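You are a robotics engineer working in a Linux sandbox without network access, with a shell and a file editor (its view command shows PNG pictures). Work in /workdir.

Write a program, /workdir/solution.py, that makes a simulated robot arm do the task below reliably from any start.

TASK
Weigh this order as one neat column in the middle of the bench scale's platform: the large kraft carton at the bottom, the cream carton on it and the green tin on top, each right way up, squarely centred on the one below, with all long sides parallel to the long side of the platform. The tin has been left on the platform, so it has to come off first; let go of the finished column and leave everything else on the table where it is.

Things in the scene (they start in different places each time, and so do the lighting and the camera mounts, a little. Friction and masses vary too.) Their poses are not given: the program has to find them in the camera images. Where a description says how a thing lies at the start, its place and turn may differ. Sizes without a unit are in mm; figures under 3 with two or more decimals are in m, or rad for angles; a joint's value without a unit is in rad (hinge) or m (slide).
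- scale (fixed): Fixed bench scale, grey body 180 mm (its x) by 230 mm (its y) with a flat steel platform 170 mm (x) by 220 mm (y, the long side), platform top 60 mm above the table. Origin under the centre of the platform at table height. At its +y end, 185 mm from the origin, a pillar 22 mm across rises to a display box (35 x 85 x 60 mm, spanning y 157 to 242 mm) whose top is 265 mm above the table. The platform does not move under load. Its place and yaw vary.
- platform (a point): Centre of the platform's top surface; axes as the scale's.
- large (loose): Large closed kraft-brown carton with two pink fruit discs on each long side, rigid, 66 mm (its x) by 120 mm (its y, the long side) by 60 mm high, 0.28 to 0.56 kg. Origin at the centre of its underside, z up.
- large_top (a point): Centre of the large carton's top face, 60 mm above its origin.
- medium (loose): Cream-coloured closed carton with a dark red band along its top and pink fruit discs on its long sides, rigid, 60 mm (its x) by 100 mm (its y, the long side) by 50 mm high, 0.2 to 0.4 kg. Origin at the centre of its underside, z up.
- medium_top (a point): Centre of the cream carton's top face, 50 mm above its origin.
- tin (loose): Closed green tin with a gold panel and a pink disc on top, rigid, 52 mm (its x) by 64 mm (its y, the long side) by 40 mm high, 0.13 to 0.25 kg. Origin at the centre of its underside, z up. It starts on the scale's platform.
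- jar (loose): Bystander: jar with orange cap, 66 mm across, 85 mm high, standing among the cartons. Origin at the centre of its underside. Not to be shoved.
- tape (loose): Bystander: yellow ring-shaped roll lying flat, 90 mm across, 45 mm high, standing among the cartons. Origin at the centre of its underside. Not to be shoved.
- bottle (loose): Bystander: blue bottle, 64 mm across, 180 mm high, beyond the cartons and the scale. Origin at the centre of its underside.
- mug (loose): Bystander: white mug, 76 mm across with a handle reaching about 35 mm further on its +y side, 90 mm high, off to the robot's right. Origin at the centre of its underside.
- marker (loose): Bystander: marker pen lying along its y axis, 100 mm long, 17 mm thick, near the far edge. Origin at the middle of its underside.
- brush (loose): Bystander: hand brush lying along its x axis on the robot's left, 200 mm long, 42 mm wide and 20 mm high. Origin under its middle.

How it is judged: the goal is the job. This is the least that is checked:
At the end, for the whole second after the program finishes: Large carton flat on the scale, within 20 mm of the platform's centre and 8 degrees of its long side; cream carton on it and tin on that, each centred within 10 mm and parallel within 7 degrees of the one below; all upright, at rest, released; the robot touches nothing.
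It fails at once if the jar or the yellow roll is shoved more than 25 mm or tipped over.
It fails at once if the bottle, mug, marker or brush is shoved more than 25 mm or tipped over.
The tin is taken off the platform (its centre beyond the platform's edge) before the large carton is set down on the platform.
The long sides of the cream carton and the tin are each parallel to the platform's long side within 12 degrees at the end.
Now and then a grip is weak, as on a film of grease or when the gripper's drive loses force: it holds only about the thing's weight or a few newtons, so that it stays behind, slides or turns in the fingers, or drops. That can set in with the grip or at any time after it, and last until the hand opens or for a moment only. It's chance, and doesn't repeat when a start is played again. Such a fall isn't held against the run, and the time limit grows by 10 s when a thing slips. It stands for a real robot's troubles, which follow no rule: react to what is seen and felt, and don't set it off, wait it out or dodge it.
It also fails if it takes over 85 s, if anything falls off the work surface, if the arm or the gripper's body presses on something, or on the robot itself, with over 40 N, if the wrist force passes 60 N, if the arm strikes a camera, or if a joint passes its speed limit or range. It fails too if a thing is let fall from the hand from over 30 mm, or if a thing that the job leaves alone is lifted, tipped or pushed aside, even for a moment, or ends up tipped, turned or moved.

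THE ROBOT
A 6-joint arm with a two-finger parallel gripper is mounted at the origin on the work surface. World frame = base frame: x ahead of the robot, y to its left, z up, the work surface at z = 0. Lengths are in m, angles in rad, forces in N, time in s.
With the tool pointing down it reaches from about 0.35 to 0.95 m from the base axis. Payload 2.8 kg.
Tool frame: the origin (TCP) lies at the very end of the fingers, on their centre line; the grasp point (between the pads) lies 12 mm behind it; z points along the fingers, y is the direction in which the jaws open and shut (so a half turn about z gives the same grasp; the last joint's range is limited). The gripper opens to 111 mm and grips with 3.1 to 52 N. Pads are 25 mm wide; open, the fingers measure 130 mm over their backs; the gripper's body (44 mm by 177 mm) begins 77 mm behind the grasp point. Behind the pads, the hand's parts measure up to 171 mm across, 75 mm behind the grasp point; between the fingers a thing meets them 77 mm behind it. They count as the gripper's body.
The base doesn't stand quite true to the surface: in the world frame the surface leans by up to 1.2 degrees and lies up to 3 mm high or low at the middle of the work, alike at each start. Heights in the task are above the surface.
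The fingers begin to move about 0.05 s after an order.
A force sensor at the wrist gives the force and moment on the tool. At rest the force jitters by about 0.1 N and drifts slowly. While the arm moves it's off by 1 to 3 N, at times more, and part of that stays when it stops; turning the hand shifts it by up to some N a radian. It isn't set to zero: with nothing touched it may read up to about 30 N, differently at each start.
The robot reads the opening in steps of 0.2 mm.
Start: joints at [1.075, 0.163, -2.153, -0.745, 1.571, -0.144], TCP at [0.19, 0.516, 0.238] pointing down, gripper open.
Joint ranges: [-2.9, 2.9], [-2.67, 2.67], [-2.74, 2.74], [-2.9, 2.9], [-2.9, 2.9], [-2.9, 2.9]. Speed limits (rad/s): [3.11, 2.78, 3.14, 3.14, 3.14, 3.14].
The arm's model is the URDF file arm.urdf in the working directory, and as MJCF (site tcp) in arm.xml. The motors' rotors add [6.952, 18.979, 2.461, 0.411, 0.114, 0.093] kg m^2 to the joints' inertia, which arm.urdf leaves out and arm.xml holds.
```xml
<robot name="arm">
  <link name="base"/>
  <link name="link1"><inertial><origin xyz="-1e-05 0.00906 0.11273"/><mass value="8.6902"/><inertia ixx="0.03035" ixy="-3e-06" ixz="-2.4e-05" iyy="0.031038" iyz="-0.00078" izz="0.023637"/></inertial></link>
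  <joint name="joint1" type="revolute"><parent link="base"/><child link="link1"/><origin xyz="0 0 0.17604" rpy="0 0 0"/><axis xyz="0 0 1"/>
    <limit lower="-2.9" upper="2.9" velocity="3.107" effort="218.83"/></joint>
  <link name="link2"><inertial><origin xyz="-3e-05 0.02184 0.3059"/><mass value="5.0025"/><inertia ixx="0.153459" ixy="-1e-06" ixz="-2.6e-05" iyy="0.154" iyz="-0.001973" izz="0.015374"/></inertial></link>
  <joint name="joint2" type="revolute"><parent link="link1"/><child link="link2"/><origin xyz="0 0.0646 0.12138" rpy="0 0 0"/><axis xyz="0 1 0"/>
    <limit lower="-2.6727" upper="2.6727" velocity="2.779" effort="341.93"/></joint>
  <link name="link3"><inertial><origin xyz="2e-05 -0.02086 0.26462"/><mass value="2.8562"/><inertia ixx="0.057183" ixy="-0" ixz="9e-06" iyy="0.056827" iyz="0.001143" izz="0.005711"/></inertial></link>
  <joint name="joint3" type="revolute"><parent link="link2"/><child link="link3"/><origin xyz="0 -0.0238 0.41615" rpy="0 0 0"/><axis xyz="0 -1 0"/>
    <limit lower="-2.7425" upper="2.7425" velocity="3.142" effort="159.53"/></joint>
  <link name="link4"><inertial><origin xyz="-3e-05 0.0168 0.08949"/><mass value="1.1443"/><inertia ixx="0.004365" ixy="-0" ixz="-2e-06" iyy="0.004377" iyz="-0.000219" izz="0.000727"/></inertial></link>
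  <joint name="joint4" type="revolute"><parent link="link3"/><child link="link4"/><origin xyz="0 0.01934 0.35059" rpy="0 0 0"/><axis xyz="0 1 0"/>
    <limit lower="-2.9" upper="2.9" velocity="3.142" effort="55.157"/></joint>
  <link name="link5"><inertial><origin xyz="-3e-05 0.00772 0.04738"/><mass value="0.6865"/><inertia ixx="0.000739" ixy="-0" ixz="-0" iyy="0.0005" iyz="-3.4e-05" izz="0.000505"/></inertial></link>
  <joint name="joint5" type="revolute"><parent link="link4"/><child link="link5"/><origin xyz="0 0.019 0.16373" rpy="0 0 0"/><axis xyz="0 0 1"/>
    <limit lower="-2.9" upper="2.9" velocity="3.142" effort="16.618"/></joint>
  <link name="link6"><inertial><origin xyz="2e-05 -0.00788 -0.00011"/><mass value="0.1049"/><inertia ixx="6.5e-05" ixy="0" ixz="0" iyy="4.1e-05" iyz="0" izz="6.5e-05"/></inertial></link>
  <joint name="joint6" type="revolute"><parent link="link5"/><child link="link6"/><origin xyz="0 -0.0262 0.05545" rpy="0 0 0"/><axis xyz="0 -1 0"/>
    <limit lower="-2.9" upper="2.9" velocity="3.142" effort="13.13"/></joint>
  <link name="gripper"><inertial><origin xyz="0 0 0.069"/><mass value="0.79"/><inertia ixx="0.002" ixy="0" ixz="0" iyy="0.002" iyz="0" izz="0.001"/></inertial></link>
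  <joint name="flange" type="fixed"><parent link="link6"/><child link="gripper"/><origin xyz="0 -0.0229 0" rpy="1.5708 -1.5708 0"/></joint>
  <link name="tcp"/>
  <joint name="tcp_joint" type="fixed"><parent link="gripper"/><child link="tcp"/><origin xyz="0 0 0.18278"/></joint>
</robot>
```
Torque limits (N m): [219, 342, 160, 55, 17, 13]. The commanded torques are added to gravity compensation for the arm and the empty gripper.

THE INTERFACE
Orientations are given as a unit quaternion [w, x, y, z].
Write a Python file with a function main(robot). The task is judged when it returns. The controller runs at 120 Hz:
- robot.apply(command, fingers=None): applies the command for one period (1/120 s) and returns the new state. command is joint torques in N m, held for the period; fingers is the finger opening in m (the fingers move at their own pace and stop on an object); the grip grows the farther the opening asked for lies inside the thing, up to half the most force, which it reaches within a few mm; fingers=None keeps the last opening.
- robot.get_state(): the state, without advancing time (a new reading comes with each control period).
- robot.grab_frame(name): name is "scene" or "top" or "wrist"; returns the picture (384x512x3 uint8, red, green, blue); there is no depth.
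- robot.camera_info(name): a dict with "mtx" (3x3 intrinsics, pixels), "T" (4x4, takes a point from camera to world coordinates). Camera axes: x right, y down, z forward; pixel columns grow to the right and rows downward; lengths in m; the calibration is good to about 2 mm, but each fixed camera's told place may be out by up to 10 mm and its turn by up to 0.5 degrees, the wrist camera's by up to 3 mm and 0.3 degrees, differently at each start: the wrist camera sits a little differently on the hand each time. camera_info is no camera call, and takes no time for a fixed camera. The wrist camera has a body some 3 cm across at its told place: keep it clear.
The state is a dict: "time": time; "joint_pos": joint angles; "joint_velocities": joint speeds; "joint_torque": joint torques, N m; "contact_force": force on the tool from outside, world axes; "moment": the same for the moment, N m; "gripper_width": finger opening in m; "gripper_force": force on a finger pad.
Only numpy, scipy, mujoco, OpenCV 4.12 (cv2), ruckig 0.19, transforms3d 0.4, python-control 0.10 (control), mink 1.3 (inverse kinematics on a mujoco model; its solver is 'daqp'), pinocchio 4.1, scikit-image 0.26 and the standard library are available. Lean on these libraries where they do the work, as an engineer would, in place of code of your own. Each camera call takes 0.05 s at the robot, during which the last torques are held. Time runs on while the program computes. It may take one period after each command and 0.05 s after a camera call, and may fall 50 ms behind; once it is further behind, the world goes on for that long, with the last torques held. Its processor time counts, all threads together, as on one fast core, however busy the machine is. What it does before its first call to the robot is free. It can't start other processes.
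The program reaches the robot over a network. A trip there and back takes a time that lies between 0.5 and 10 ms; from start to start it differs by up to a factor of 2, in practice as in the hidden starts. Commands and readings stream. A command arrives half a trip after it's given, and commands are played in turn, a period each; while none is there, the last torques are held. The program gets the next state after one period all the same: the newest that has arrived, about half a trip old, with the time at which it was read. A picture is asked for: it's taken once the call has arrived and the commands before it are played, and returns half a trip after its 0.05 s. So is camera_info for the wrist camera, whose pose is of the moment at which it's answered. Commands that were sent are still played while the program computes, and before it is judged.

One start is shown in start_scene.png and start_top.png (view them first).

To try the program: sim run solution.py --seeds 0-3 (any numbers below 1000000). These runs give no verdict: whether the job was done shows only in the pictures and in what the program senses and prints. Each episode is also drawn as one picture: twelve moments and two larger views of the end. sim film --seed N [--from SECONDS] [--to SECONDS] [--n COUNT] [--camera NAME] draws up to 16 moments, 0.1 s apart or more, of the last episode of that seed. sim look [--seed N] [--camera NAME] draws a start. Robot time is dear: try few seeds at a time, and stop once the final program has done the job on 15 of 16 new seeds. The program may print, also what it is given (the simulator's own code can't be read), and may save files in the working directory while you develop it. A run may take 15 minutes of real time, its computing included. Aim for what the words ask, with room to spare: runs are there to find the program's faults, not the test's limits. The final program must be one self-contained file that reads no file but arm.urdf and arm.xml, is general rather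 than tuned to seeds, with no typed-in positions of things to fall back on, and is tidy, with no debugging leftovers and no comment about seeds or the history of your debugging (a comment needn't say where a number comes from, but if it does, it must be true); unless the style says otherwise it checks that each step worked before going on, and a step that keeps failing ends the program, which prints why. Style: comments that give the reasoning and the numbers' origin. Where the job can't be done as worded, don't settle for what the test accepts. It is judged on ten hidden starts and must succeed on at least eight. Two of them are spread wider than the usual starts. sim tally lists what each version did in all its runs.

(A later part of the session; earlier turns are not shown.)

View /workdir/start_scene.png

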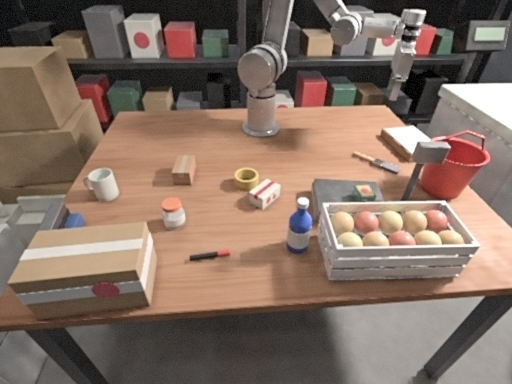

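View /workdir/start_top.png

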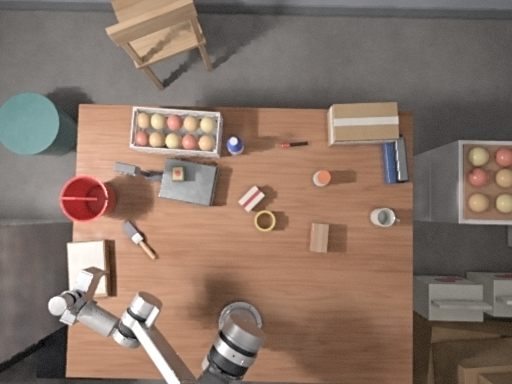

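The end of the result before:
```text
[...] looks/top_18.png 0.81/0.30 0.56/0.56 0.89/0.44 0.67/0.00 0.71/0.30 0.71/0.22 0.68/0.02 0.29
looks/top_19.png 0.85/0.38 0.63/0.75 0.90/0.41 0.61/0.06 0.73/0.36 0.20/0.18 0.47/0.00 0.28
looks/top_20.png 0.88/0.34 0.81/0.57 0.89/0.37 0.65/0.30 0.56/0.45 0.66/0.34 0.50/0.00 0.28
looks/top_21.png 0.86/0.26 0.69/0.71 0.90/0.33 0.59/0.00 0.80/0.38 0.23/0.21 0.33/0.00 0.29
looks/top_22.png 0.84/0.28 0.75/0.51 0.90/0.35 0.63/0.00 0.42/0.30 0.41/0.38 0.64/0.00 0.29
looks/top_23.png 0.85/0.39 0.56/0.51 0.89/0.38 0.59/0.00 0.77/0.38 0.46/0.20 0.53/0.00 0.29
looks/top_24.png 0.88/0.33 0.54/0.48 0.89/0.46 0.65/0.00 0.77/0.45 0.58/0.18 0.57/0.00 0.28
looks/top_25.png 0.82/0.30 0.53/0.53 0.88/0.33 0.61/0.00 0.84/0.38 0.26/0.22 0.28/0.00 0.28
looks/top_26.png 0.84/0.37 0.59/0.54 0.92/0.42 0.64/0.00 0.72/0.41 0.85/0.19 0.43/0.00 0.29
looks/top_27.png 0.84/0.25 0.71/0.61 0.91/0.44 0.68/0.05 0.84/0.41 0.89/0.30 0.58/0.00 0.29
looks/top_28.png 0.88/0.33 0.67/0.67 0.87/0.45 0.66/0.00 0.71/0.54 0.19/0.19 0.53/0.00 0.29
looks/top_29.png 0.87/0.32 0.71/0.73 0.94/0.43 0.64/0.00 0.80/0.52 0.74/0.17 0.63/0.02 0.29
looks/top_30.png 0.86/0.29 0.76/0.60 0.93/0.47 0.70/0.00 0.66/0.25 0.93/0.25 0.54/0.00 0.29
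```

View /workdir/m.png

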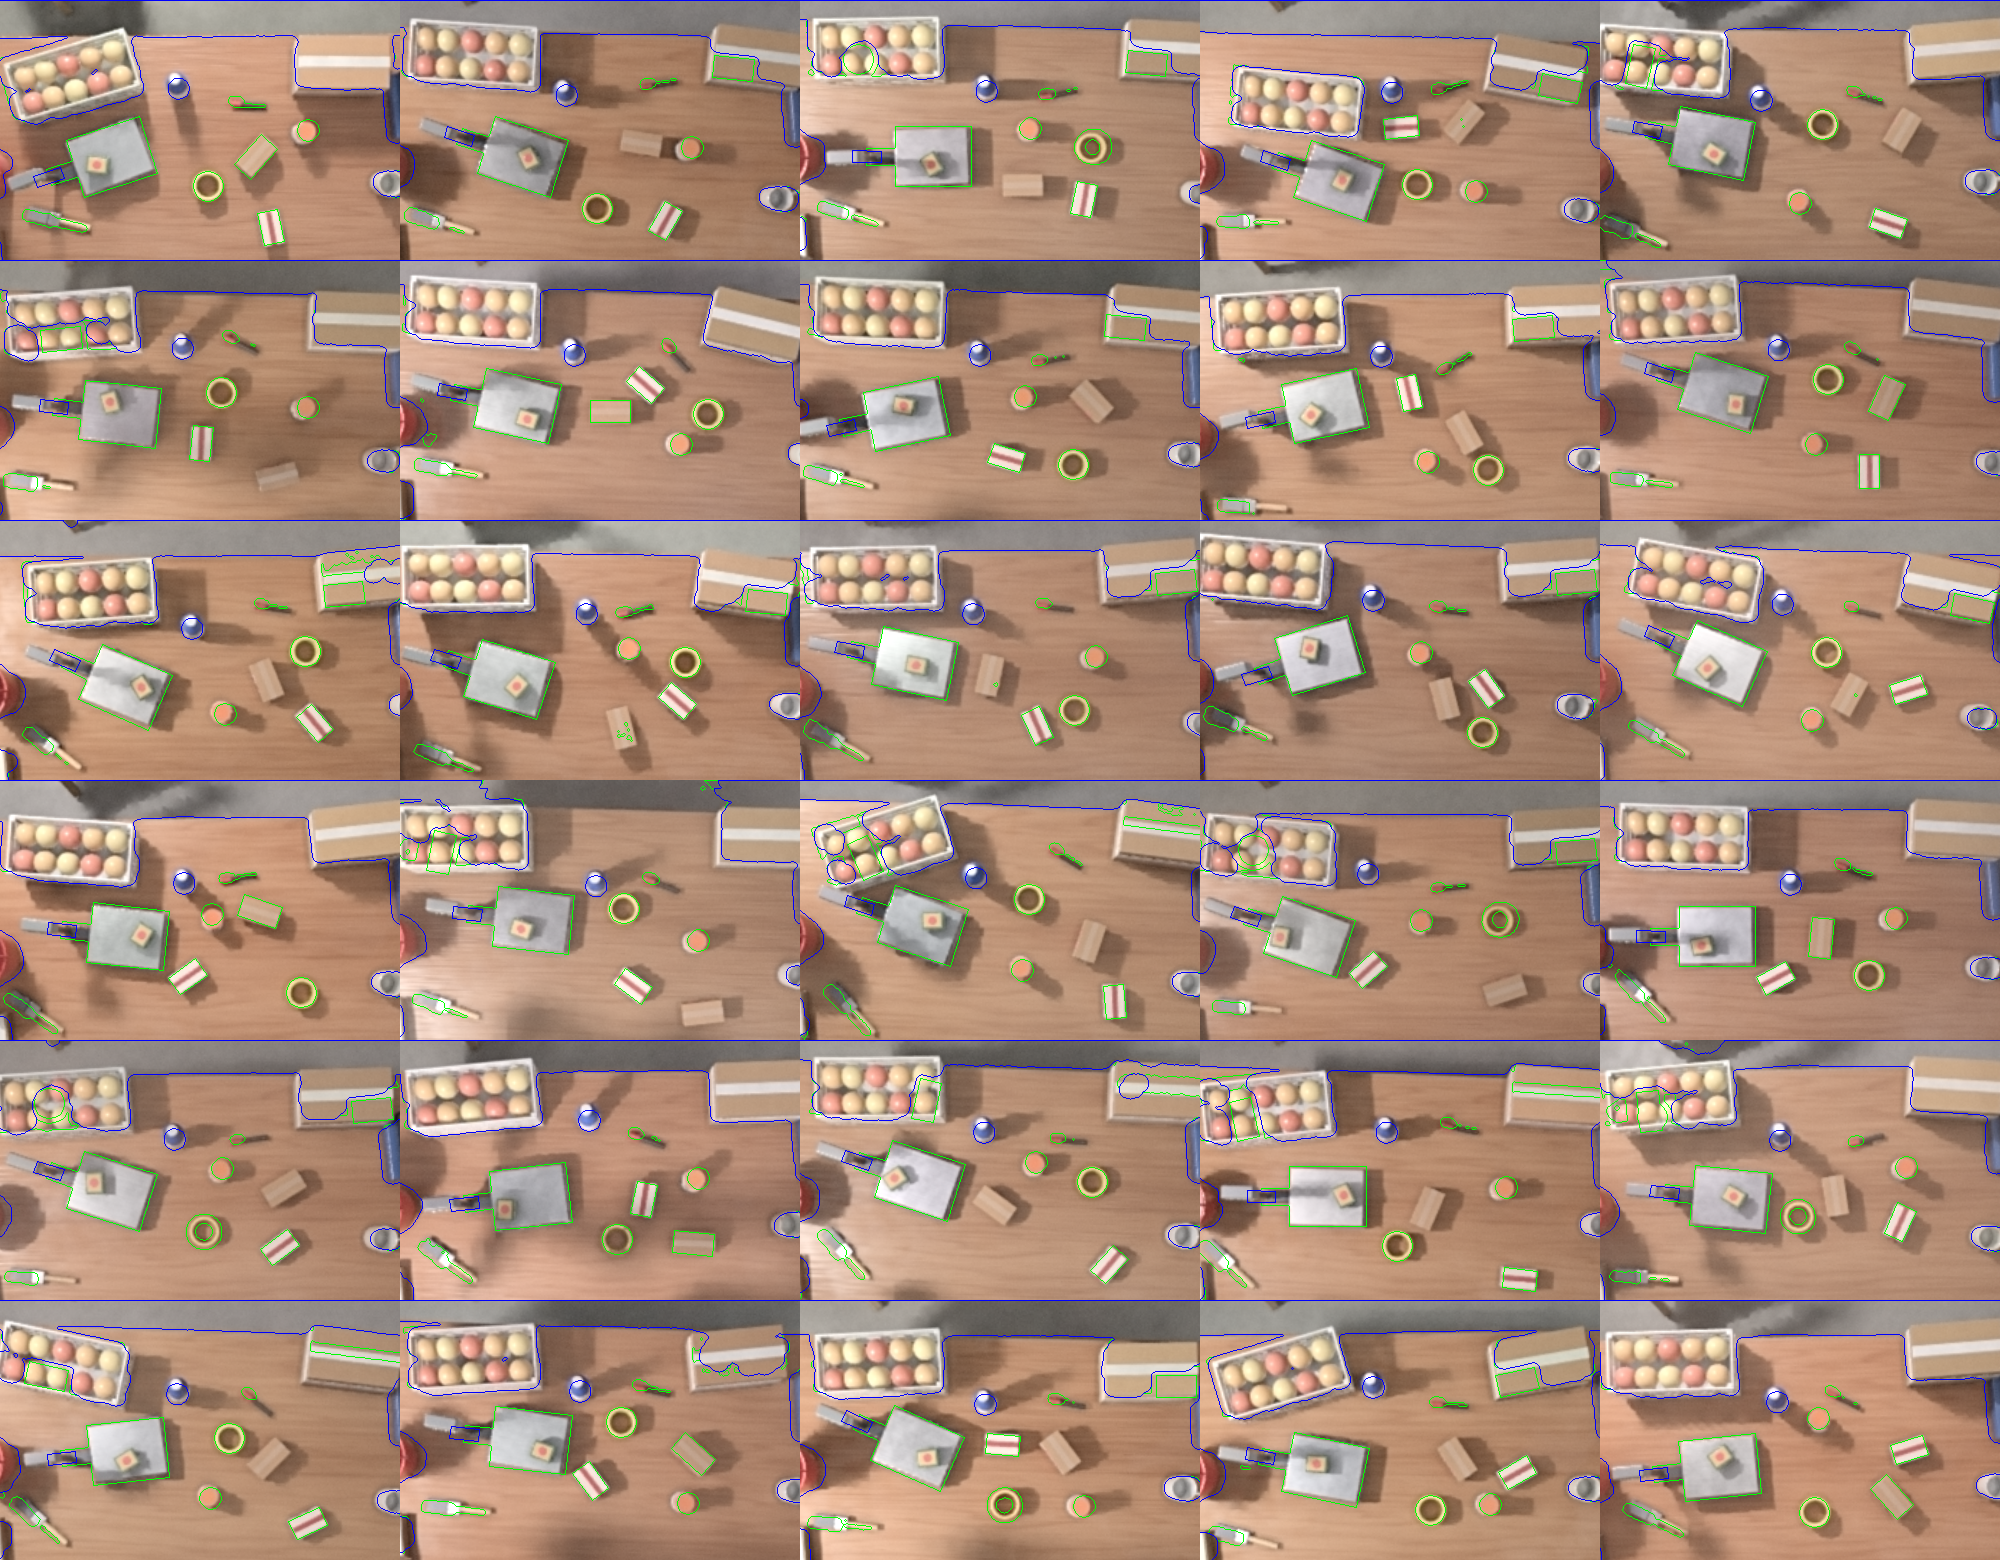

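```bash
cd /workdir; cat > dev/maps.py <<'E'
import sys,pickle,cv2,numpy as np
sys.path.insert(0,'.'); import solution as S
sh,L=pickle.load(open('data/p1_0_780.pkl','rb')); K,T=sh[0]['K'],sh[0]['T']
o=[]
for s in (7,17,18,19,24,25,22,28):
    im=cv2.imread(f'looks/top_{s}.png')[...,::-1].copy(); v=S.View(im,K,T,S.white_balance(im))
    c=lambda a:cv2.resize(np.clip(a,0,1)[90:290,70:420]*255,None,fx=1.4,fy=1.4).astype(np.uint8)
    o.append(np.hstack([c((v.hue-18)/12),c(v.saturation*1.8),c(v.colour('kraft')),c(v.colour('yellow'))]))
cv2.imwrite('m.png',np.vstack(o))
E
python3 dev/maps.py
```

View /workdir/m.png

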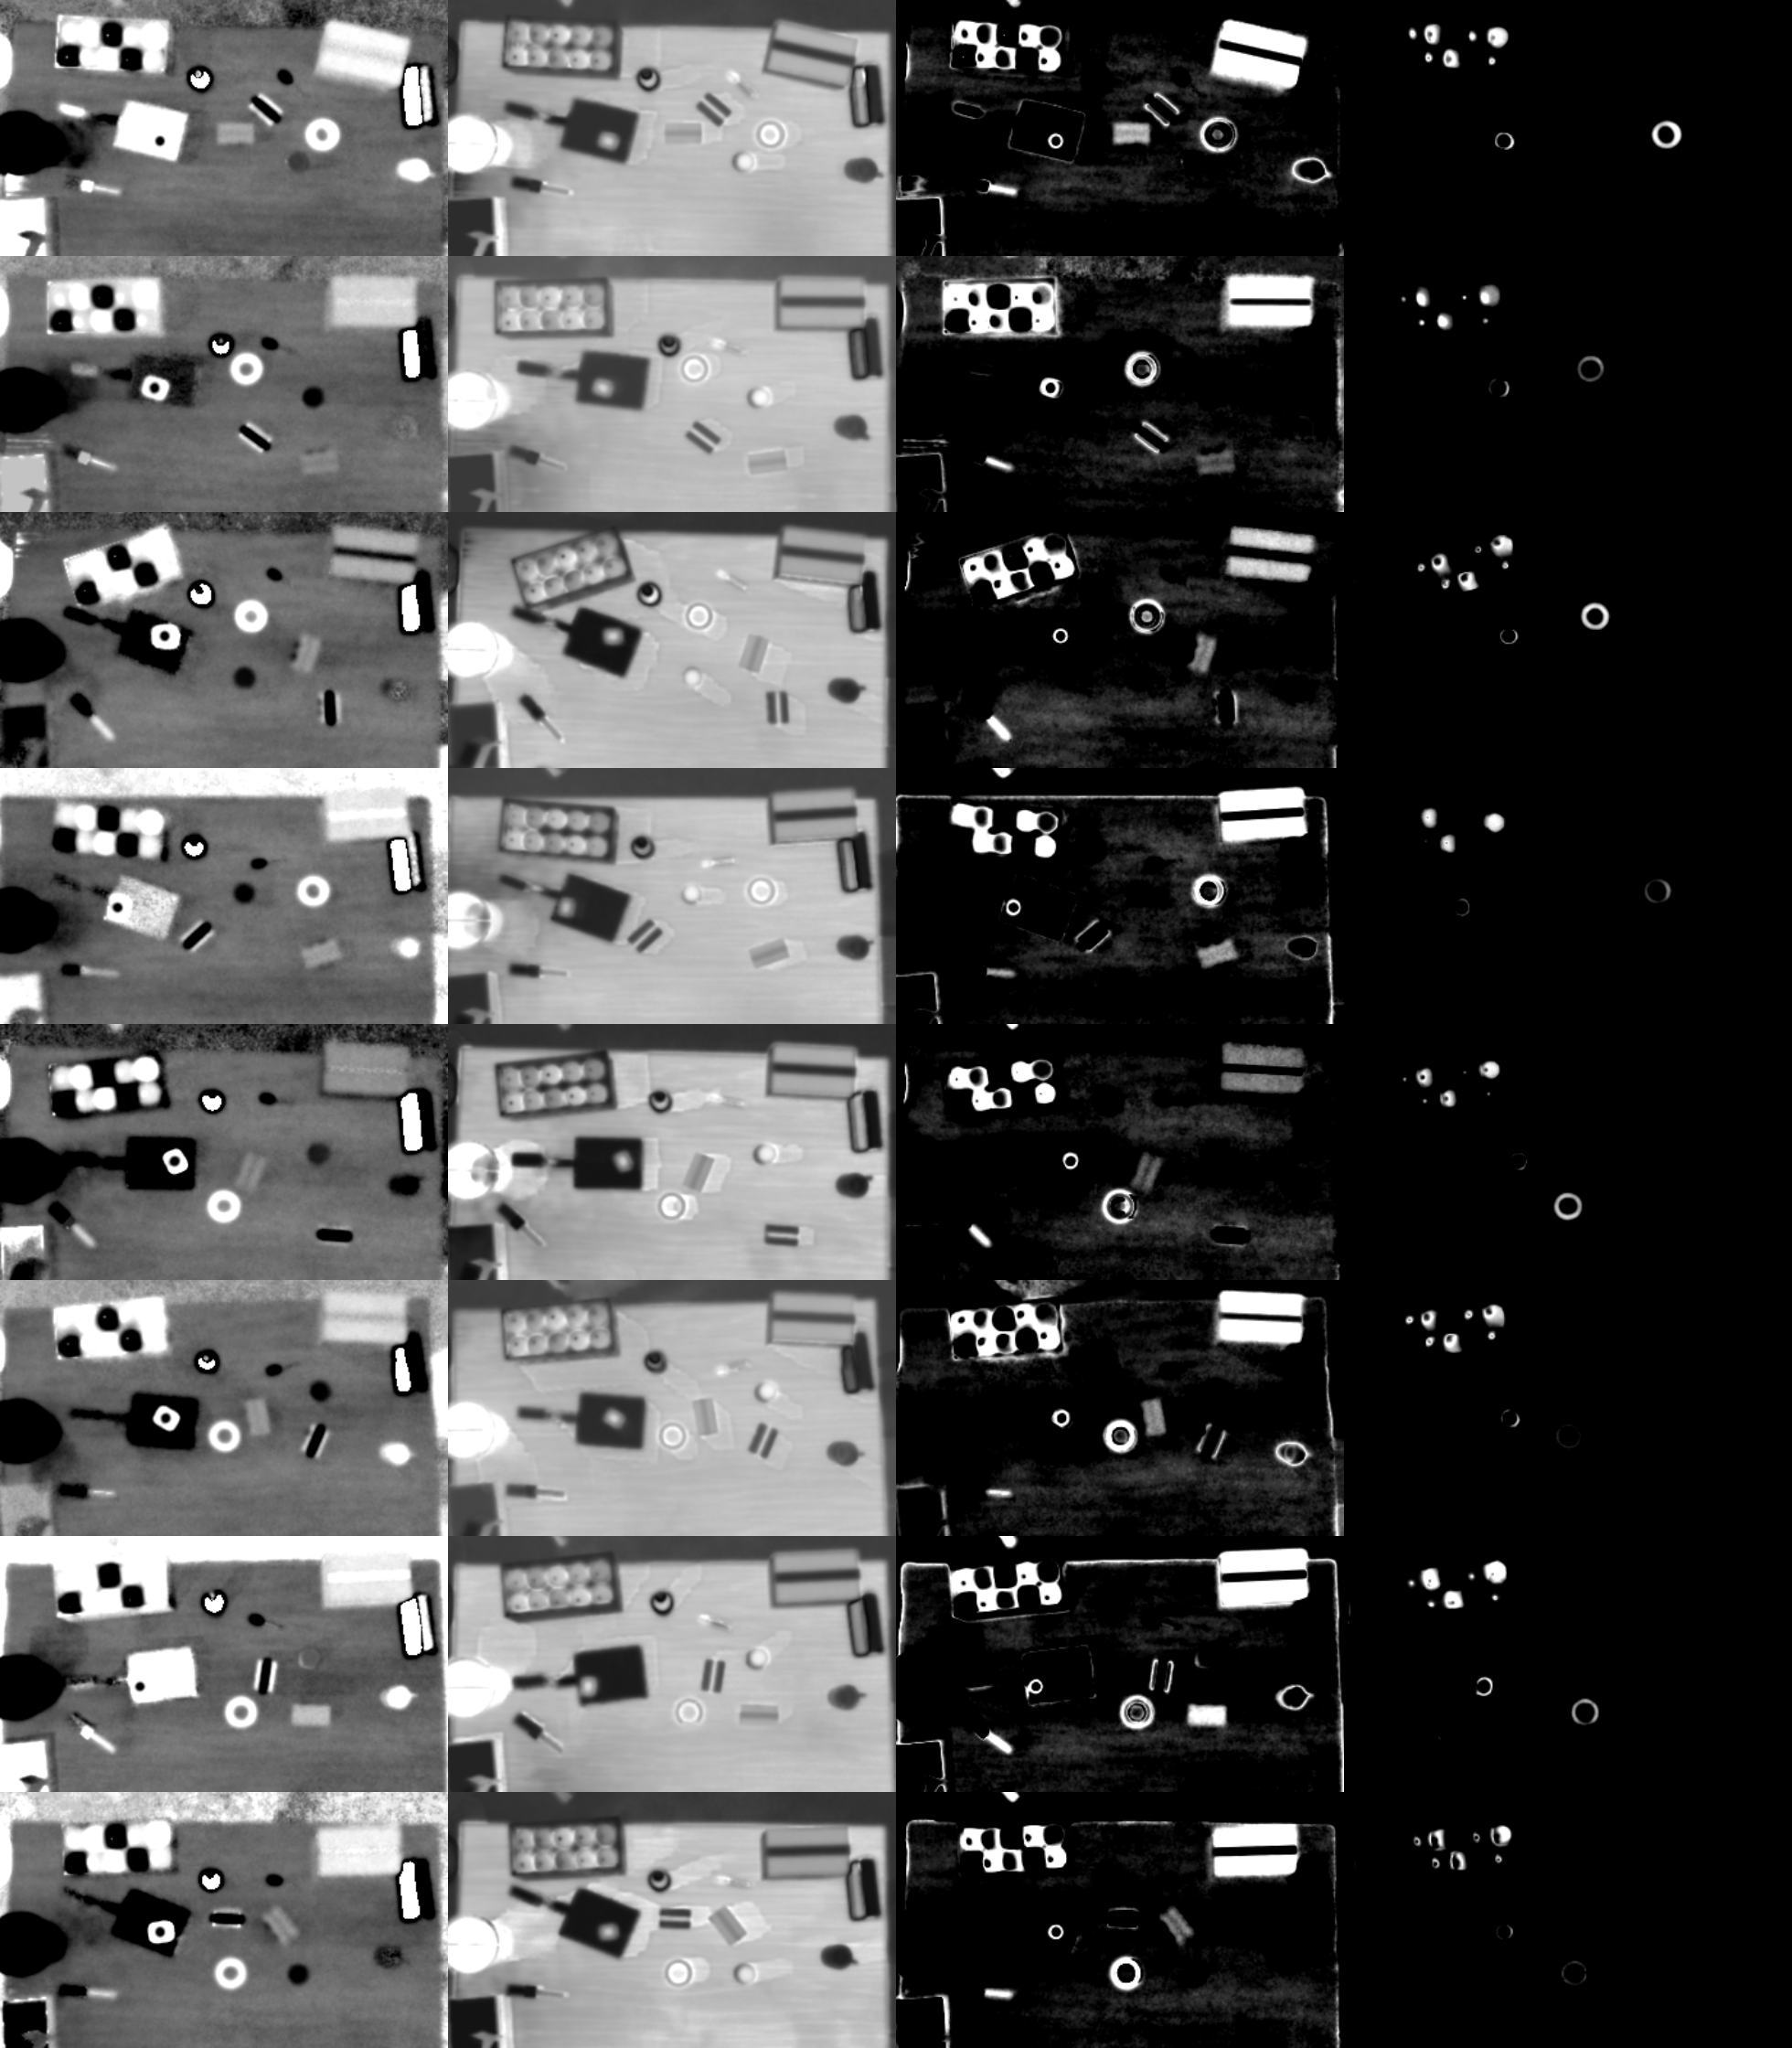

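```bash
cd /workdir; cat > dev/ed.py <<'E'
class Ed:
    def __init__(s,f='solution.py'): s.f=f; s.s=open(f).read()
    def __call__(s,a,b):
        assert s.s.count(a)==1,(s.s.count(a),a); s.s=s.s.replace(a,b)
    def span(s,a,b,new):
        i=s.s.index(a); j=s.s.index(b,i); s.s=s.s[:i]+new+s.s[j:]
    def save(s): open(s.f,'w').write(s.s)
E
python3 - <<'E'
import sys; sys.path.insert(0,'dev'); from ed import Ed
r=Ed()
r('''def rectangle(length, width):
    return lambda x, y: (abs(x) < length / 2) & (abs(y) < width / 2)''','''def rectangle(length, width, at=(0, 0)):
    return lambda x, y: (abs(x - at[0]) < length / 2) & (abs(y - at[1]) < width / 2)''')
r('lambda x, y: rectangle(0.080, 0.030)(x - 0.155, y)','rectangle(0.080, 0.030, at=(0.155, 0))')
r('''LARGE = Thing(
''','''LARGE = Thing(  # the kraft must end on each side, which tells it from a corner of a bigger box
''')
r('''    [("kraft", rectangle(0.120, 0.066), 1.0),
     ("kraft", between(rectangle(0.150, 0.096), rectangle(0.124, 0.070)), -1.0)],''','''    [("kraft", rectangle(0.120, 0.066), 1.0),
     *(("kraft", rectangle(0.020, 0.066, at=(x, 0)), -0.6) for x in (-0.073, 0.073)),
     *(("kraft", rectangle(0.120, 0.020, at=(0, y)), -0.4) for y in (-0.046, 0.046)),
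     ("yellow", rectangle(0.120, 0.066), -1.0), ("red", rectangle(0.120, 0.066), -1.0)],''')
r('''WOOD_HUE = 23.2                        # its hue in degrees
''','''WOOD_HUE, WOOD_SATURATION = 23.2, 0.41
''')
r('''# Kraft is only 5 degrees yellower than the wood, but hue hardly changes with grain or shadow.
''','')
r('(WOOD_HUE + 1.7, WOOD_HUE + 12, 4.0, 0.20, 0.50)','(WOOD_HUE - 3, WOOD_HUE + 12, 3.0, 0.16, 0.50)')
r('(35, 65, 6.0, 0.25, 2.0)','(31, 65, 4.0, 0.30, 2.0)')
r('''        return (soft_range(self.hue, hue_low, hue_high, softness)
                * soft_range(self.saturation, low, high, 0.06) * self.open)
''','''        share = soft_range(self.hue, hue_low, hue_high, softness) * soft_range(self.saturation, low, high, 0.06)
        if name == "kraft":
            # Kraft is some 3 degrees yellower and 0.07 less saturated than the wood. Neither is
            # safe alone, but unlike brightness both hardly change with grain or shadow.
            share *= np.clip((self.hue - WOOD_HUE) / 6 + (WOOD_SATURATION - self.saturation) / 0.14, 0, 1)
        return share * self.open
''')
r('''        bare = view.colour("wood") * (view.value > 0.55 * cv2.medianBlur(view.value.clip(0, 255).astype(np.uint8), 21))
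''','''        dark = view.value < 0.6 * cv2.medianBlur(view.value.clip(0, 255).astype(np.uint8), 21)
        bare = view.colour("wood") * ~dark * (view.colour("kraft") < 0.75)
''')
r('[1, 0, -1]])','[1.5, 0, -1.5]])')
r.save()
E
python3 dev/test_top.py
```

View /workdir/m.png

```text
pics/look_1.png 0.86/0.27 0.90/0.29 0.89/0.34 0.67/0.00 0.66/0.46 0.81/0.36 0.53/0.00 0.46
pics/look_2.png 0.86/0.32 0.61/0.43 0.90/0.46 0.69/0.00 0.72/0.38 0.92/0.15 0.62/0.00 0.47
pics/look_3.png 0.85/0.27 0.58/0.22 0.89/0.31 0.58/0.00 0.84/0.35 0.84/0.23 0.44/0.00 0.46
pics/look_4.png 0.83/0.31 0.73/0.33 0.88/0.39 0.65/0.05 0.86/0.43 0.95/0.33 0.55/0.00 0.46
pics/look_5.png 0.82/0.28 0.60/0.29 0.94/0.45 0.64/0.02 0.82/0.37 0.95/0.26 0.59/0.02 0.47
pics/look_6.png 0.83/0.29 0.49/0.38 0.86/0.46 0.61/0.01 0.70/0.41 0.96/0.26 0.49/0.00 0.47
looks/top_7.png 0.83/0.27 0.66/0.31 0.90/0.38 0.59/0.00 0.86/0.41 0.86/0.23 0.59/0.00 0.46
looks/top_8.png 0.84/0.23 0.67/0.27 0.89/0.34 0.64/0.00 0.79/0.41 0.73/0.26 0.47/0.00 0.46
looks/top_9.png 0.85/0.25 0.61/0.27 0.91/0.42 0.65/0.00 0.79/0.33 0.89/0.28 0.51/0.00 0.47
looks/top_10.png 0.84/0.29 0.78/0.28 0.84/0.39 0.62/0.00 0.69/0.37 0.82/0.24 0.48/0.00 0.46
looks/top_11.png 0.87/0.30 0.70/0.35 0.90/0.45 0.70/0.00 0.54/0.32 0.54/0.25 0.68/0.02 0.45
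looks/top_12.png 0.88/0.30 0.82/0.37 0.92/0.49 0.74/0.00 0.65/0.27 0.72/0.39 0.56/0.00 0.45
looks/top_13.png 0.86/0.28 0.75/0.33 0.87/0.39 0.62/0.00 0.80/0.39 0.94/0.30 0.47/0.00 0.45
looks/top_14.png 0.83/0.27 0.68/0.36 0.92/0.45 0.63/0.00 0.62/0.48 0.92/0.23 0.61/0.01 0.45
looks/top_15.png 0.83/0.31 0.74/0.51 0.89/0.36 0.61/0.00 0.61/0.30 0.91/0.31 0.52/0.00 0.46
looks/top_16.png 0.86/0.31 0.84/0.32 0.86/0.48 0.74/0.06 0.59/0.36 0.78/0.30 0.53/0.01 0.46
looks/top_17.png 0.81/0.30 0.42/0.42 0.83/0.30 0.50/0.00 0.83/0.43 0.94/0.36 0.38/0.00 0.46
looks/top_18.png 0.81/0.30 0.60/0.34 0.89/0.44 0.67/0.00 0.71/0.30 0.84/0.34 0.68/0.02 0.45
looks/top_19.png 0.85/0.38 0.72/0.42 0.90/0.41 0.61/0.06 0.73/0.36 0.84/0.28 0.47/0.00 0.46
looks/top_20.png 0.88/0.34 0.80/0.37 0.89/0.37 0.65/0.30 0.56/0.45 0.90/0.35 0.50/0.00 0.45
looks/top_21.png 0.86/0.26 0.70/0.34 0.90/0.33 0.59/0.00 0.80/0.38 0.85/0.38 0.33/0.00 0.45
looks/top_22.png 0.84/0.28 0.75/0.27 0.90/0.35 0.63/0.00 0.42/0.30 0.95/0.41 0.64/0.00 0.45
looks/top_23.png 0.85/0.39 0.57/0.25 0.89/0.38 0.59/0.00 0.77/0.38 0.91/0.23 0.53/0.00 0.45
looks/top_24.png 0.88/0.33 0.62/0.35 0.89/0.46 0.65/0.00 0.77/0.45 0.93/0.19 0.57/0.00 0.46
looks/top_25.png 0.82/0.30 0.58/0.28 0.88/0.33 0.61/0.00 0.84/0.38 0.70/0.31 0.28/0.00 0.45
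looks/top_26.png 0.84/0.37 0.45/0.29 0.92/0.42 0.64/0.00 0.72/0.41 0.81/0.25 0.43/0.00 0.46
looks/top_27.png 0.84/0.25 0.83/0.31 0.91/0.44 0.68/0.05 0.84/0.41 0.79/0.30 0.58/0.00 0.45
looks/top_28.png 0.88/0.33 0.71/0.30 0.87/0.45 0.66/0.00 0.71/0.54 0.75/0.21 0.53/0.00 0.46
looks/top_29.png 0.87/0.32 0.60/0.43 0.94/0.43 0.64/0.00 0.80/0.52 0.87/0.24 0.63/0.02 0.46
looks/top_30.png 0.86/0.29 0.85/0.31 0.93/0.47 0.70/0.00 0.66/0.25 0.89/0.32 0.54/0.00 0.46
```

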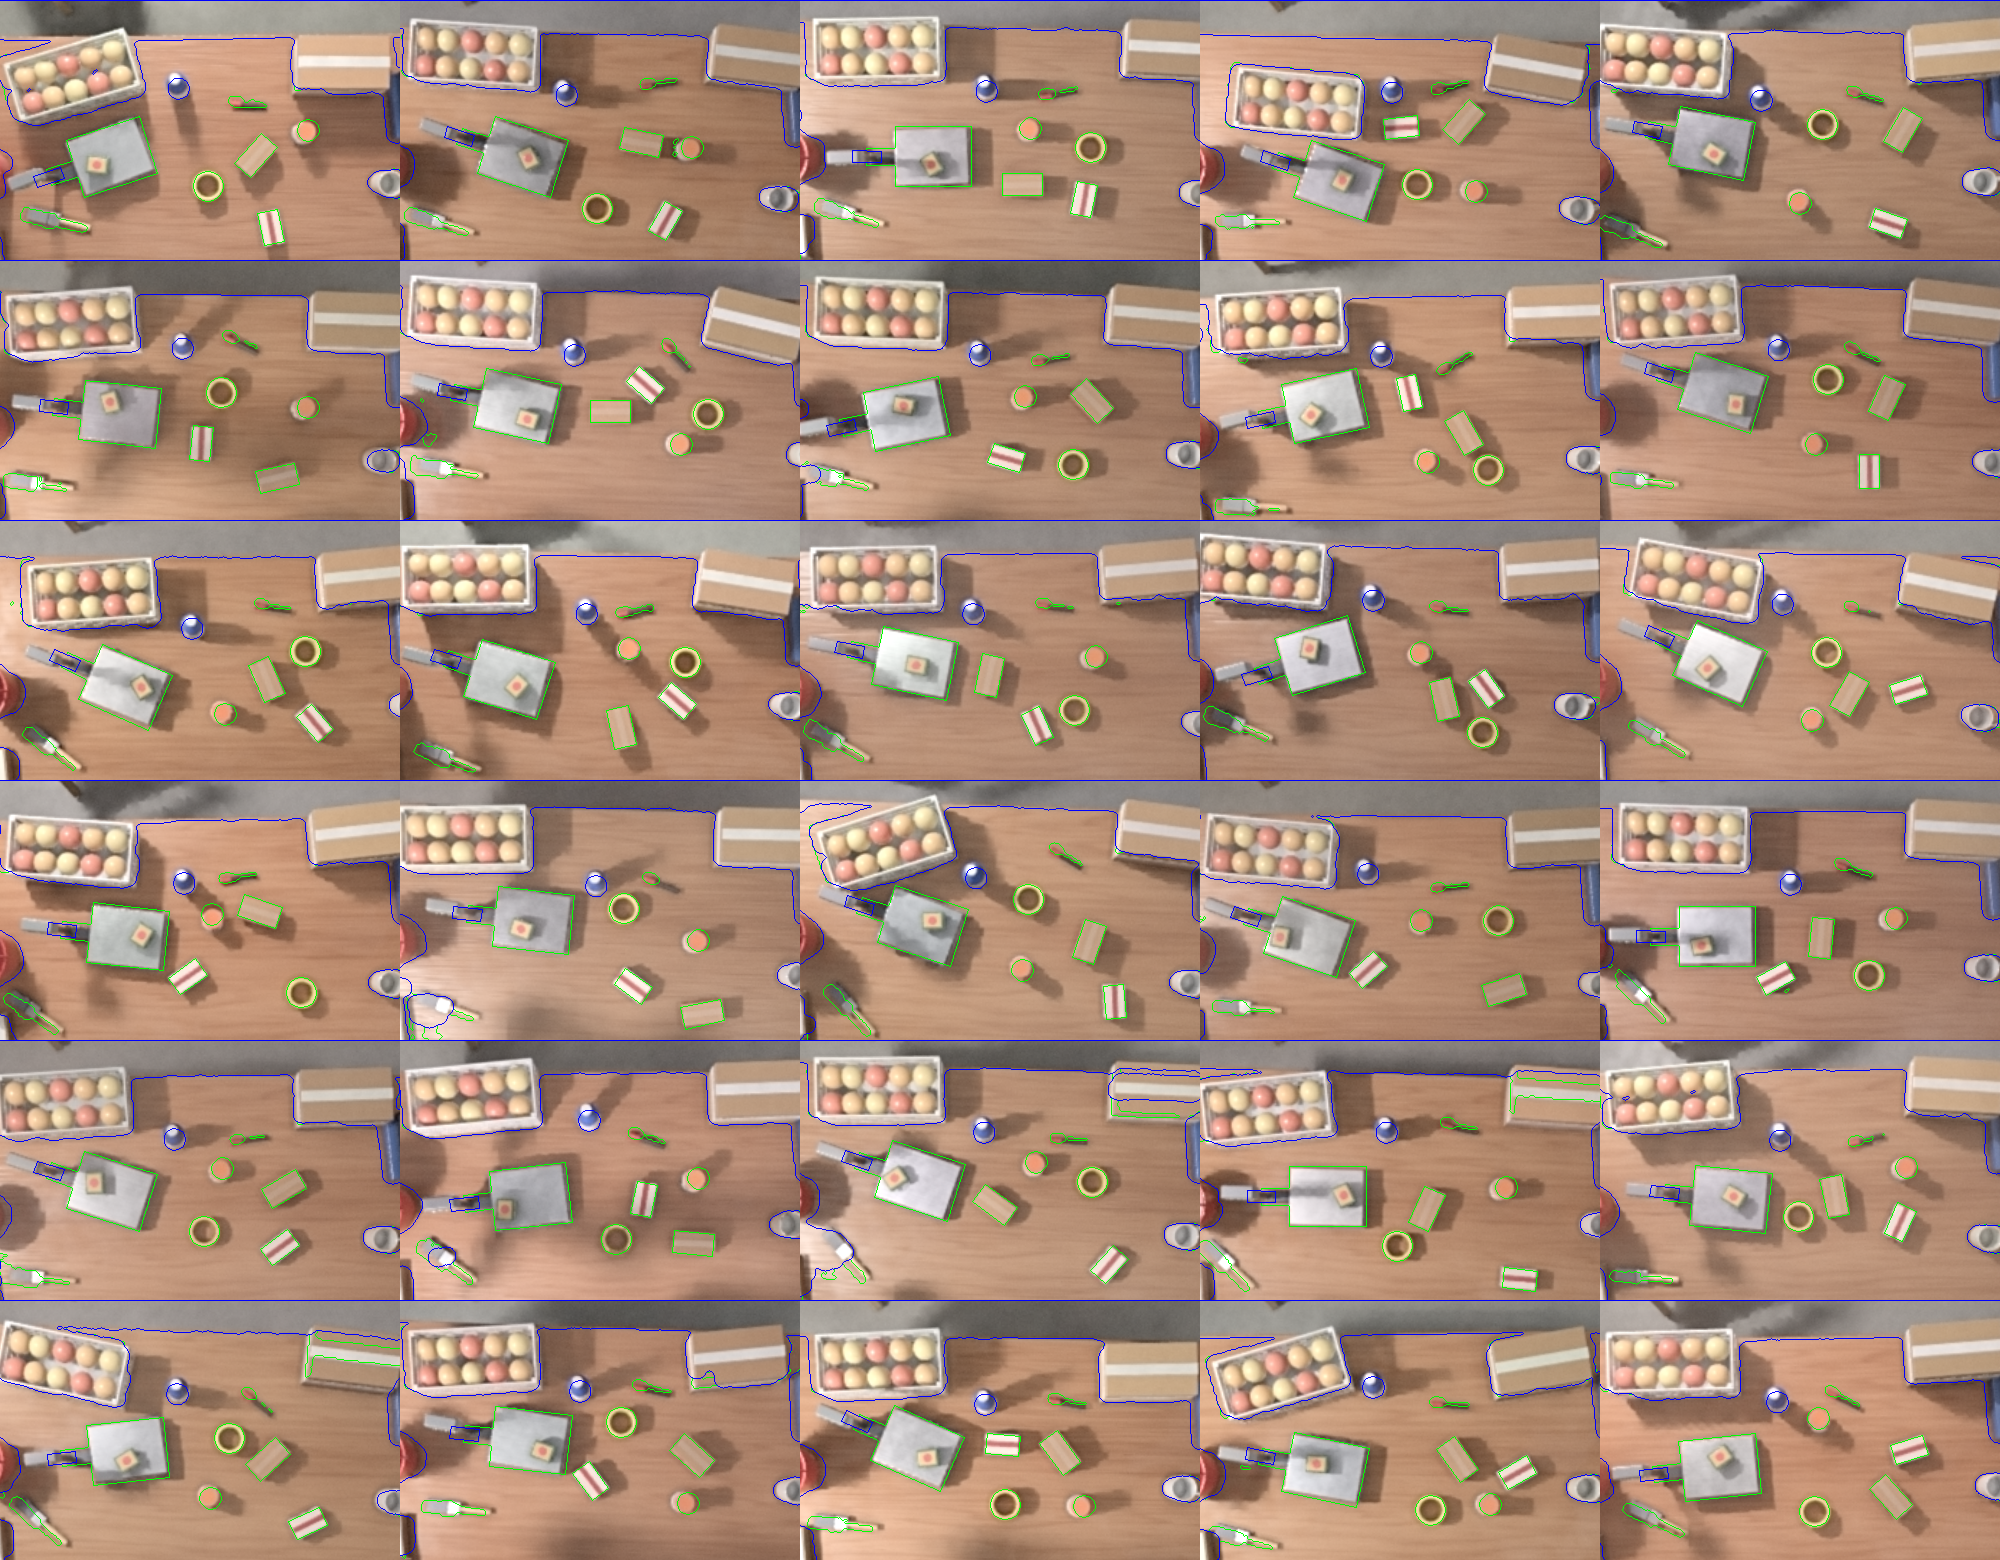

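```bash
cd /workdir; cat > dev/hooks.py <<'E'

# ======== dev hooks
import pickle as _pk, time as _tm, traceback as _tb, os as _os
_L=[]; _V=[]; _J=[None]; _E=[]
def _wrap(cls,name,f):
    o=getattr(cls,name); setattr(cls,name,lambda s,*a,**k:f(o,s,*a,**k))
def _vi(o,s,im,K,T,g,b=()):
    o(s,im,K,T,g,b); s.rec=dict(im=im,K=K,T=T,g=g,b=b,calls=[],t=_J[0].state['time']); _V.append(s.rec)
_wrap(View,'__init__',_vi)
def _ai(o,s,r): _J[0]=s; o(s,r)
_wrap(Arm,'__init__',_ai)
def _m(o,s,th,*a):
    r=o(s,th,*a); s.rec['calls'].append(('match',th.name,a,r)); return r
_wrap(View,'match',_m)
def _f(o,s,th,*a):
    r=o(s,th,*a); s.rec['calls'].append(('fit',th.name,a,r)); p=r[0]
    sc=[c[3][1] for c in s.rec['calls'] if c[0]=='match']
    if VERBOSE or r[1]<0.8: print(f"   {s.rec['t']:.1f} fit {th.name} sc={sc[-1] if sc else 0:.2f} q={r[1]:.2f} p={np.round(p[:3,3]*1000,1)} n={np.round(np.degrees(p[:2,2]),1)} yaw={np.degrees(yaw_of(p)):.1f} d={np.round((np.linalg.inv(a[0])@p)[:3,3]*1000,1)}")
    return r
_wrap(View,'fit',_f)
def _t(o,s,*a,**k):
    q=s.target; st=s.state; o(s,*a,**k); h=s.hand()
    _L.append(np.r_[s.state['time'],s.target,s.state['joint_pos'],s.state['joint_velocities'],s.state['contact_force'],s.state['gripper_width'],s.state['gripper_force'],h[:3,3],s.state['moment'],s.opening])
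_wrap(Arm,'tick',_t)
def _td(o,s,z,f):
    o(s,z,f)
    if VERBOSE: print(f"   {s.arm.state['time']:.1f} touch at {np.round(s.arm.hand()[:3,3]*1000,1)} dz={1000*(s.arm.hand()[2,3]-z):.1f} cmd err {np.round(1000*(s.arm.hand()[:3,3]-s.arm.pose[:3]),1)}")
_wrap(Job,'touch_down',_td)
def _pg(o,s,th):
    g,room=o(s,th)
    if room<0.0149 or g.width!=th.size[1]: print(f"   grip {th.name} room={room*1000:.0f} w={g.width} {np.round(g.pose,3)}")
    return g,room
_wrap(Job,'plan_grip',_pg)
def _ch(o,s):
    r=o(s)
    if VERBOSE or not r: print("   hold",r,np.round(s.in_hand[:3,3]*1000,1),round(np.degrees(tilt_of(s.in_hand)),1),round(np.degrees(yaw_of(s.in_hand)),1))
    return r
_wrap(Job,'check_hold',_ch)
_main=main
def main(robot):
    try: _main(robot)
    except Exception: print(_tb.format_exc())
    fn=f'data/r_{int(_tm.time()*10)%10**7}_{_os.getpid()}.pkl'; _pk.dump((_V,np.array(_L)),open(fn,'wb')); print(fn)
E
cat > dev/go.sh <<'E'
#!/bin/bash
# usage: go.sh seeds verbose [extra hooks]
cd /workdir; (cat solution.py; echo "VERBOSE=${2:-1}"; cat dev/hooks.py $3) > dev/run.py; sim run dev/run.py --seeds $1
E
chmod +x dev/go.sh
cat > dev/show.py <<'E'
import sys,pickle,cv2,numpy as np
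sys.path[:0]=['.','dev']; import solution as S; from plot import plot
TH={t.name:t for t in (S.SCALE,*S.ORDER)}
def draw(rec,refit=False):
    v=S.View(rec['im'],rec['K'],rec['T'],rec['g'],rec['b']); k=1.25
    im=cv2.resize(rec['im'][...,::-1],None,fx=k,fy=k,interpolation=cv2.INTER_CUBIC)
    cs,_=cv2.findContours((v.open<.5).astype(np.uint8),cv2.RETR_LIST,cv2.CHAIN_APPROX_SIMPLE); cv2.drawContours(im,[(c*k).astype(np.int32) for c in cs],-1,(255,128,0))
    txt=f"{rec['t']:.1f}"
    for kind,n,a,r in rec['calls']:
        if kind=='fit':
            if refit: r=v.fit(TH[n],*a)
            e=v.project(S.transform(r[0],v.edge_pieces(TH[n],r[0]))); ed,no,seen,found=v.find_edges(e,3)
            ok=found&(abs(((e.mean(1)-ed)*no).sum(1))<1)
            for p,o,s in zip(e.mean(1),ok,seen): cv2.circle(im,tuple(((p+.5)*k-.5).round().astype(int).tolist()),2 if not o else 1,(0,255,0) if o else (0,0,255) if s else (255,0,0),-1)
            txt+=f' {n[:5]} {r[1]:.2f}'
    cv2.putText(im,txt,(5,470),0,.6,(255,255,255),2); return im
def sheet(o,fn,n=3):
    while len(o)%n:o.append(o[0]*0)
    cv2.imwrite(fn,np.vstack([np.hstack(o[i:i+n]) for i in range(0,len(o),n)]))
if __name__=='__main__':
    V,L=pickle.load(open(sys.argv[1],'rb'))
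    t0,t1=map(float,sys.argv[2:4]) if len(sys.argv)>2 else (0,999)
    o=[draw(r) for r in V[1:] if t0<=r['t']<=t1]
    if o: sheet(o,'m.png')
    F0=L[0,19:22]; L=L[(L[:,0]>t0)&(L[:,0]<t1)]; t=L[:,0]
    plot([('err',t,(L[:,1:7]-L[:,7:13]).T),('v',t,L[:,13:19].T),('F',t,(L[:,19:22]-F0).T),('M',t,(L[:,27:30]-L[0,27:30]).T),('w',t,L[:,[22,30]].T),('gf',t,L[:,23]),('z',t,L[:,26])],'p.png',1900,170)
E
dev/go.sh 1
```

```text
seed 1: ran (82.92 s, 1.87 s of it while the program computed)
  peaks (forces smoothed over 0.04 s; joint_speed as a share of its limit): {'wrist_N': 24.52, 'joint_speed': 0.6}
  printed:
       1.7 fit scale sc=0.80 q=0.99 p=[569.5 243.8  60.4] n=[-0.2 -1.6] yaw=110.6 d=[0.8 2.4 0.4]
       1.7 fit tin sc=0.95 q=1.00 p=[541.4 273.3  95.8] n=[0. 0.] yaw=82.5 d=[-0.5  0.  -4.2]
       10.7 touch at [409.9 180.3  14.9] dz=-5.3 cmd err [0.3 0.3 0.5]
     10.7 s  tin taken off the platform
       13.0 fit large carton sc=0.97 q=1.00 p=[ 569.5 -194.7   59.7] n=[-0.1 -0.3] yaw=137.4 d=[-0.4  0.4 -0.3]
       17.5 fit large carton sc=0.00 q=0.87 p=[567.8 242.8 139.6] n=[0.6 0.2] yaw=-69.3 d=[ 0.2 -2.1 -0.3]
       hold True [ 0.3  1.6 35.9] 0.7 -179.9
       18.8 touch at [572.6 244.1  86.2] dz=1.8 cmd err [ 0.8 -0.2  0.7]
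       19.9 fit large carton sc=0.95 q=1.00 p=[570.3 243.4 120.5] n=[-0.2  0.4] yaw=110.3 d=[-2.7 -0.4 -1.8]
     19.9 s  large carton stacked, 1.3 mm and 0.3 degrees off
       21.7 fit cream carton sc=0.97 q=0.96 p=[ 345.4 -238.7   49.3] n=[ 0.1 -0.2] yaw=10.2 d=[-0.2 -0.5 -0.7]
       27.2 fit cream carton sc=0.00 q=0.89 p=[568.3 242.6 184.8] n=[0.1 0.2] yaw=110.5 d=[ 0.1  2.3 -1. ]
       hold True [ 0.3  2.1 31.2] 0.2 -0.0
       28.5 touch at [573.4 243.9 141.4] dz=2.1 cmd err [ 0.9 -0.1  0.9]
       29.7 fit cream carton sc=0.98 q=0.96 p=[571.2 243.1 172.4] n=[-0.5 -0. ] yaw=110.5 d=[-0.3  0.1 -0.1]
     29.7 s  cream carton stacked, 1.3 mm and 0.1 degrees off
       31.2 fit tin sc=0.91 q=1.00 p=[409.4 174.9  35.3] n=[-0.1  0.1] yaw=110.6 d=[0.9 0.6 0.5]
       35.5 fit tin sc=0.00 q=0.00 p=[571.3 243.  228. ] n=[-0.1  0.1] yaw=110.6 d=[-0.  0.  0.]
       hold False [ 0.1 -0.2 28.1] 0.1 -0.0
       41.1 touch at [409.8 180.    6.2] dz=-5.7 cmd err [-0.   0.1  0.4]
     41.1 s  the tin turned in the fingers and was put down
       42.9 fit tin sc=0.34 q=1.00 p=[408.7 178.8  29.7] n=[ 0. -0.] yaw=110.7 d=[ -1.5   0.5 -10.3]
       44.1 fit tin sc=0.94 q=1.00 p=[408.5 179.6  35.3] n=[-0.   0.1] yaw=110.6 d=[ 0.7 -0.1  5.6]
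       48.3 fit tin sc=0.00 q=0.00 p=[571.3 243.  228. ] n=[-0.1  0.1] yaw=110.6 d=[0. 0. 0.]
       hold False [ 0.1 -0.2 28.2] 0.1 -0.0
       54.0 touch at [409.9 180.1   6.7] dz=-5.1 cmd err [0.1 0.2 0.4]
     54.0 s  the tin turned in the fingers and was put down
       55.7 fit tin sc=0.34 q=1.00 p=[408.3 178.7  29.7] n=[ 0. -0.] yaw=110.6 d=[ -1.5   0.6 -10.3]
       56.9 fit tin sc=0.94 q=1.00 p=[408.2 179.6  35.4] n=[-0.   0.1] yaw=110.6 d=[ 0.8 -0.1  5.7]
       61.0 fit tin sc=0.00 q=0.00 p=[571.3 242.9 228. ] n=[-0.1  0.1] yaw=110.6 d=[ 0.  0. -0.]
       hold False [ 0.1 -0.2 28.2] 0.1 -0.0
       66.9 touch at [410.1 180.1   4.4] dz=-7.5 cmd err [0.3 0.2 0.5]
     66.9 s  the tin turned in the fingers and was put down
       68.6 fit tin sc=0.34 q=1.00 p=[408.1 178.7  29.8] n=[ 0. -0.] yaw=110.5 d=[ -1.5   0.7 -10.2]
       69.8 fit tin sc=0.94 q=1.00 p=[407.9 179.5  35.3] n=[-0.   0.1] yaw=110.6 d=[ 0.8 -0.1  5.4]
       74.0 fit tin sc=0.00 q=0.00 p=[571.3 242.9 228. ] n=[-0.1  0.1] yaw=110.6 d=[0. 0. 0.]
       hold False [ 0.1 -0.2 28.1] 0.1 -0.0
       79.7 touch at [409.9 180.1   6.5] dz=-5.3 cmd err [0.1 0.2 0.4]
     79.7 s  the tin turned in the fingers and was put down
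       81.5 fit tin sc=0.34 q=1.00 p=[408.4 178.8  29.6] n=[ 0. -0.] yaw=110.6 d=[ -1.5   0.7 -10.4]
    Stopped: the tin was moved 5 times without success
    data/r_2144548_4430.pkl
seed 1 drawn, picture: /workdir/pics/film_3_1.png
1 run
```

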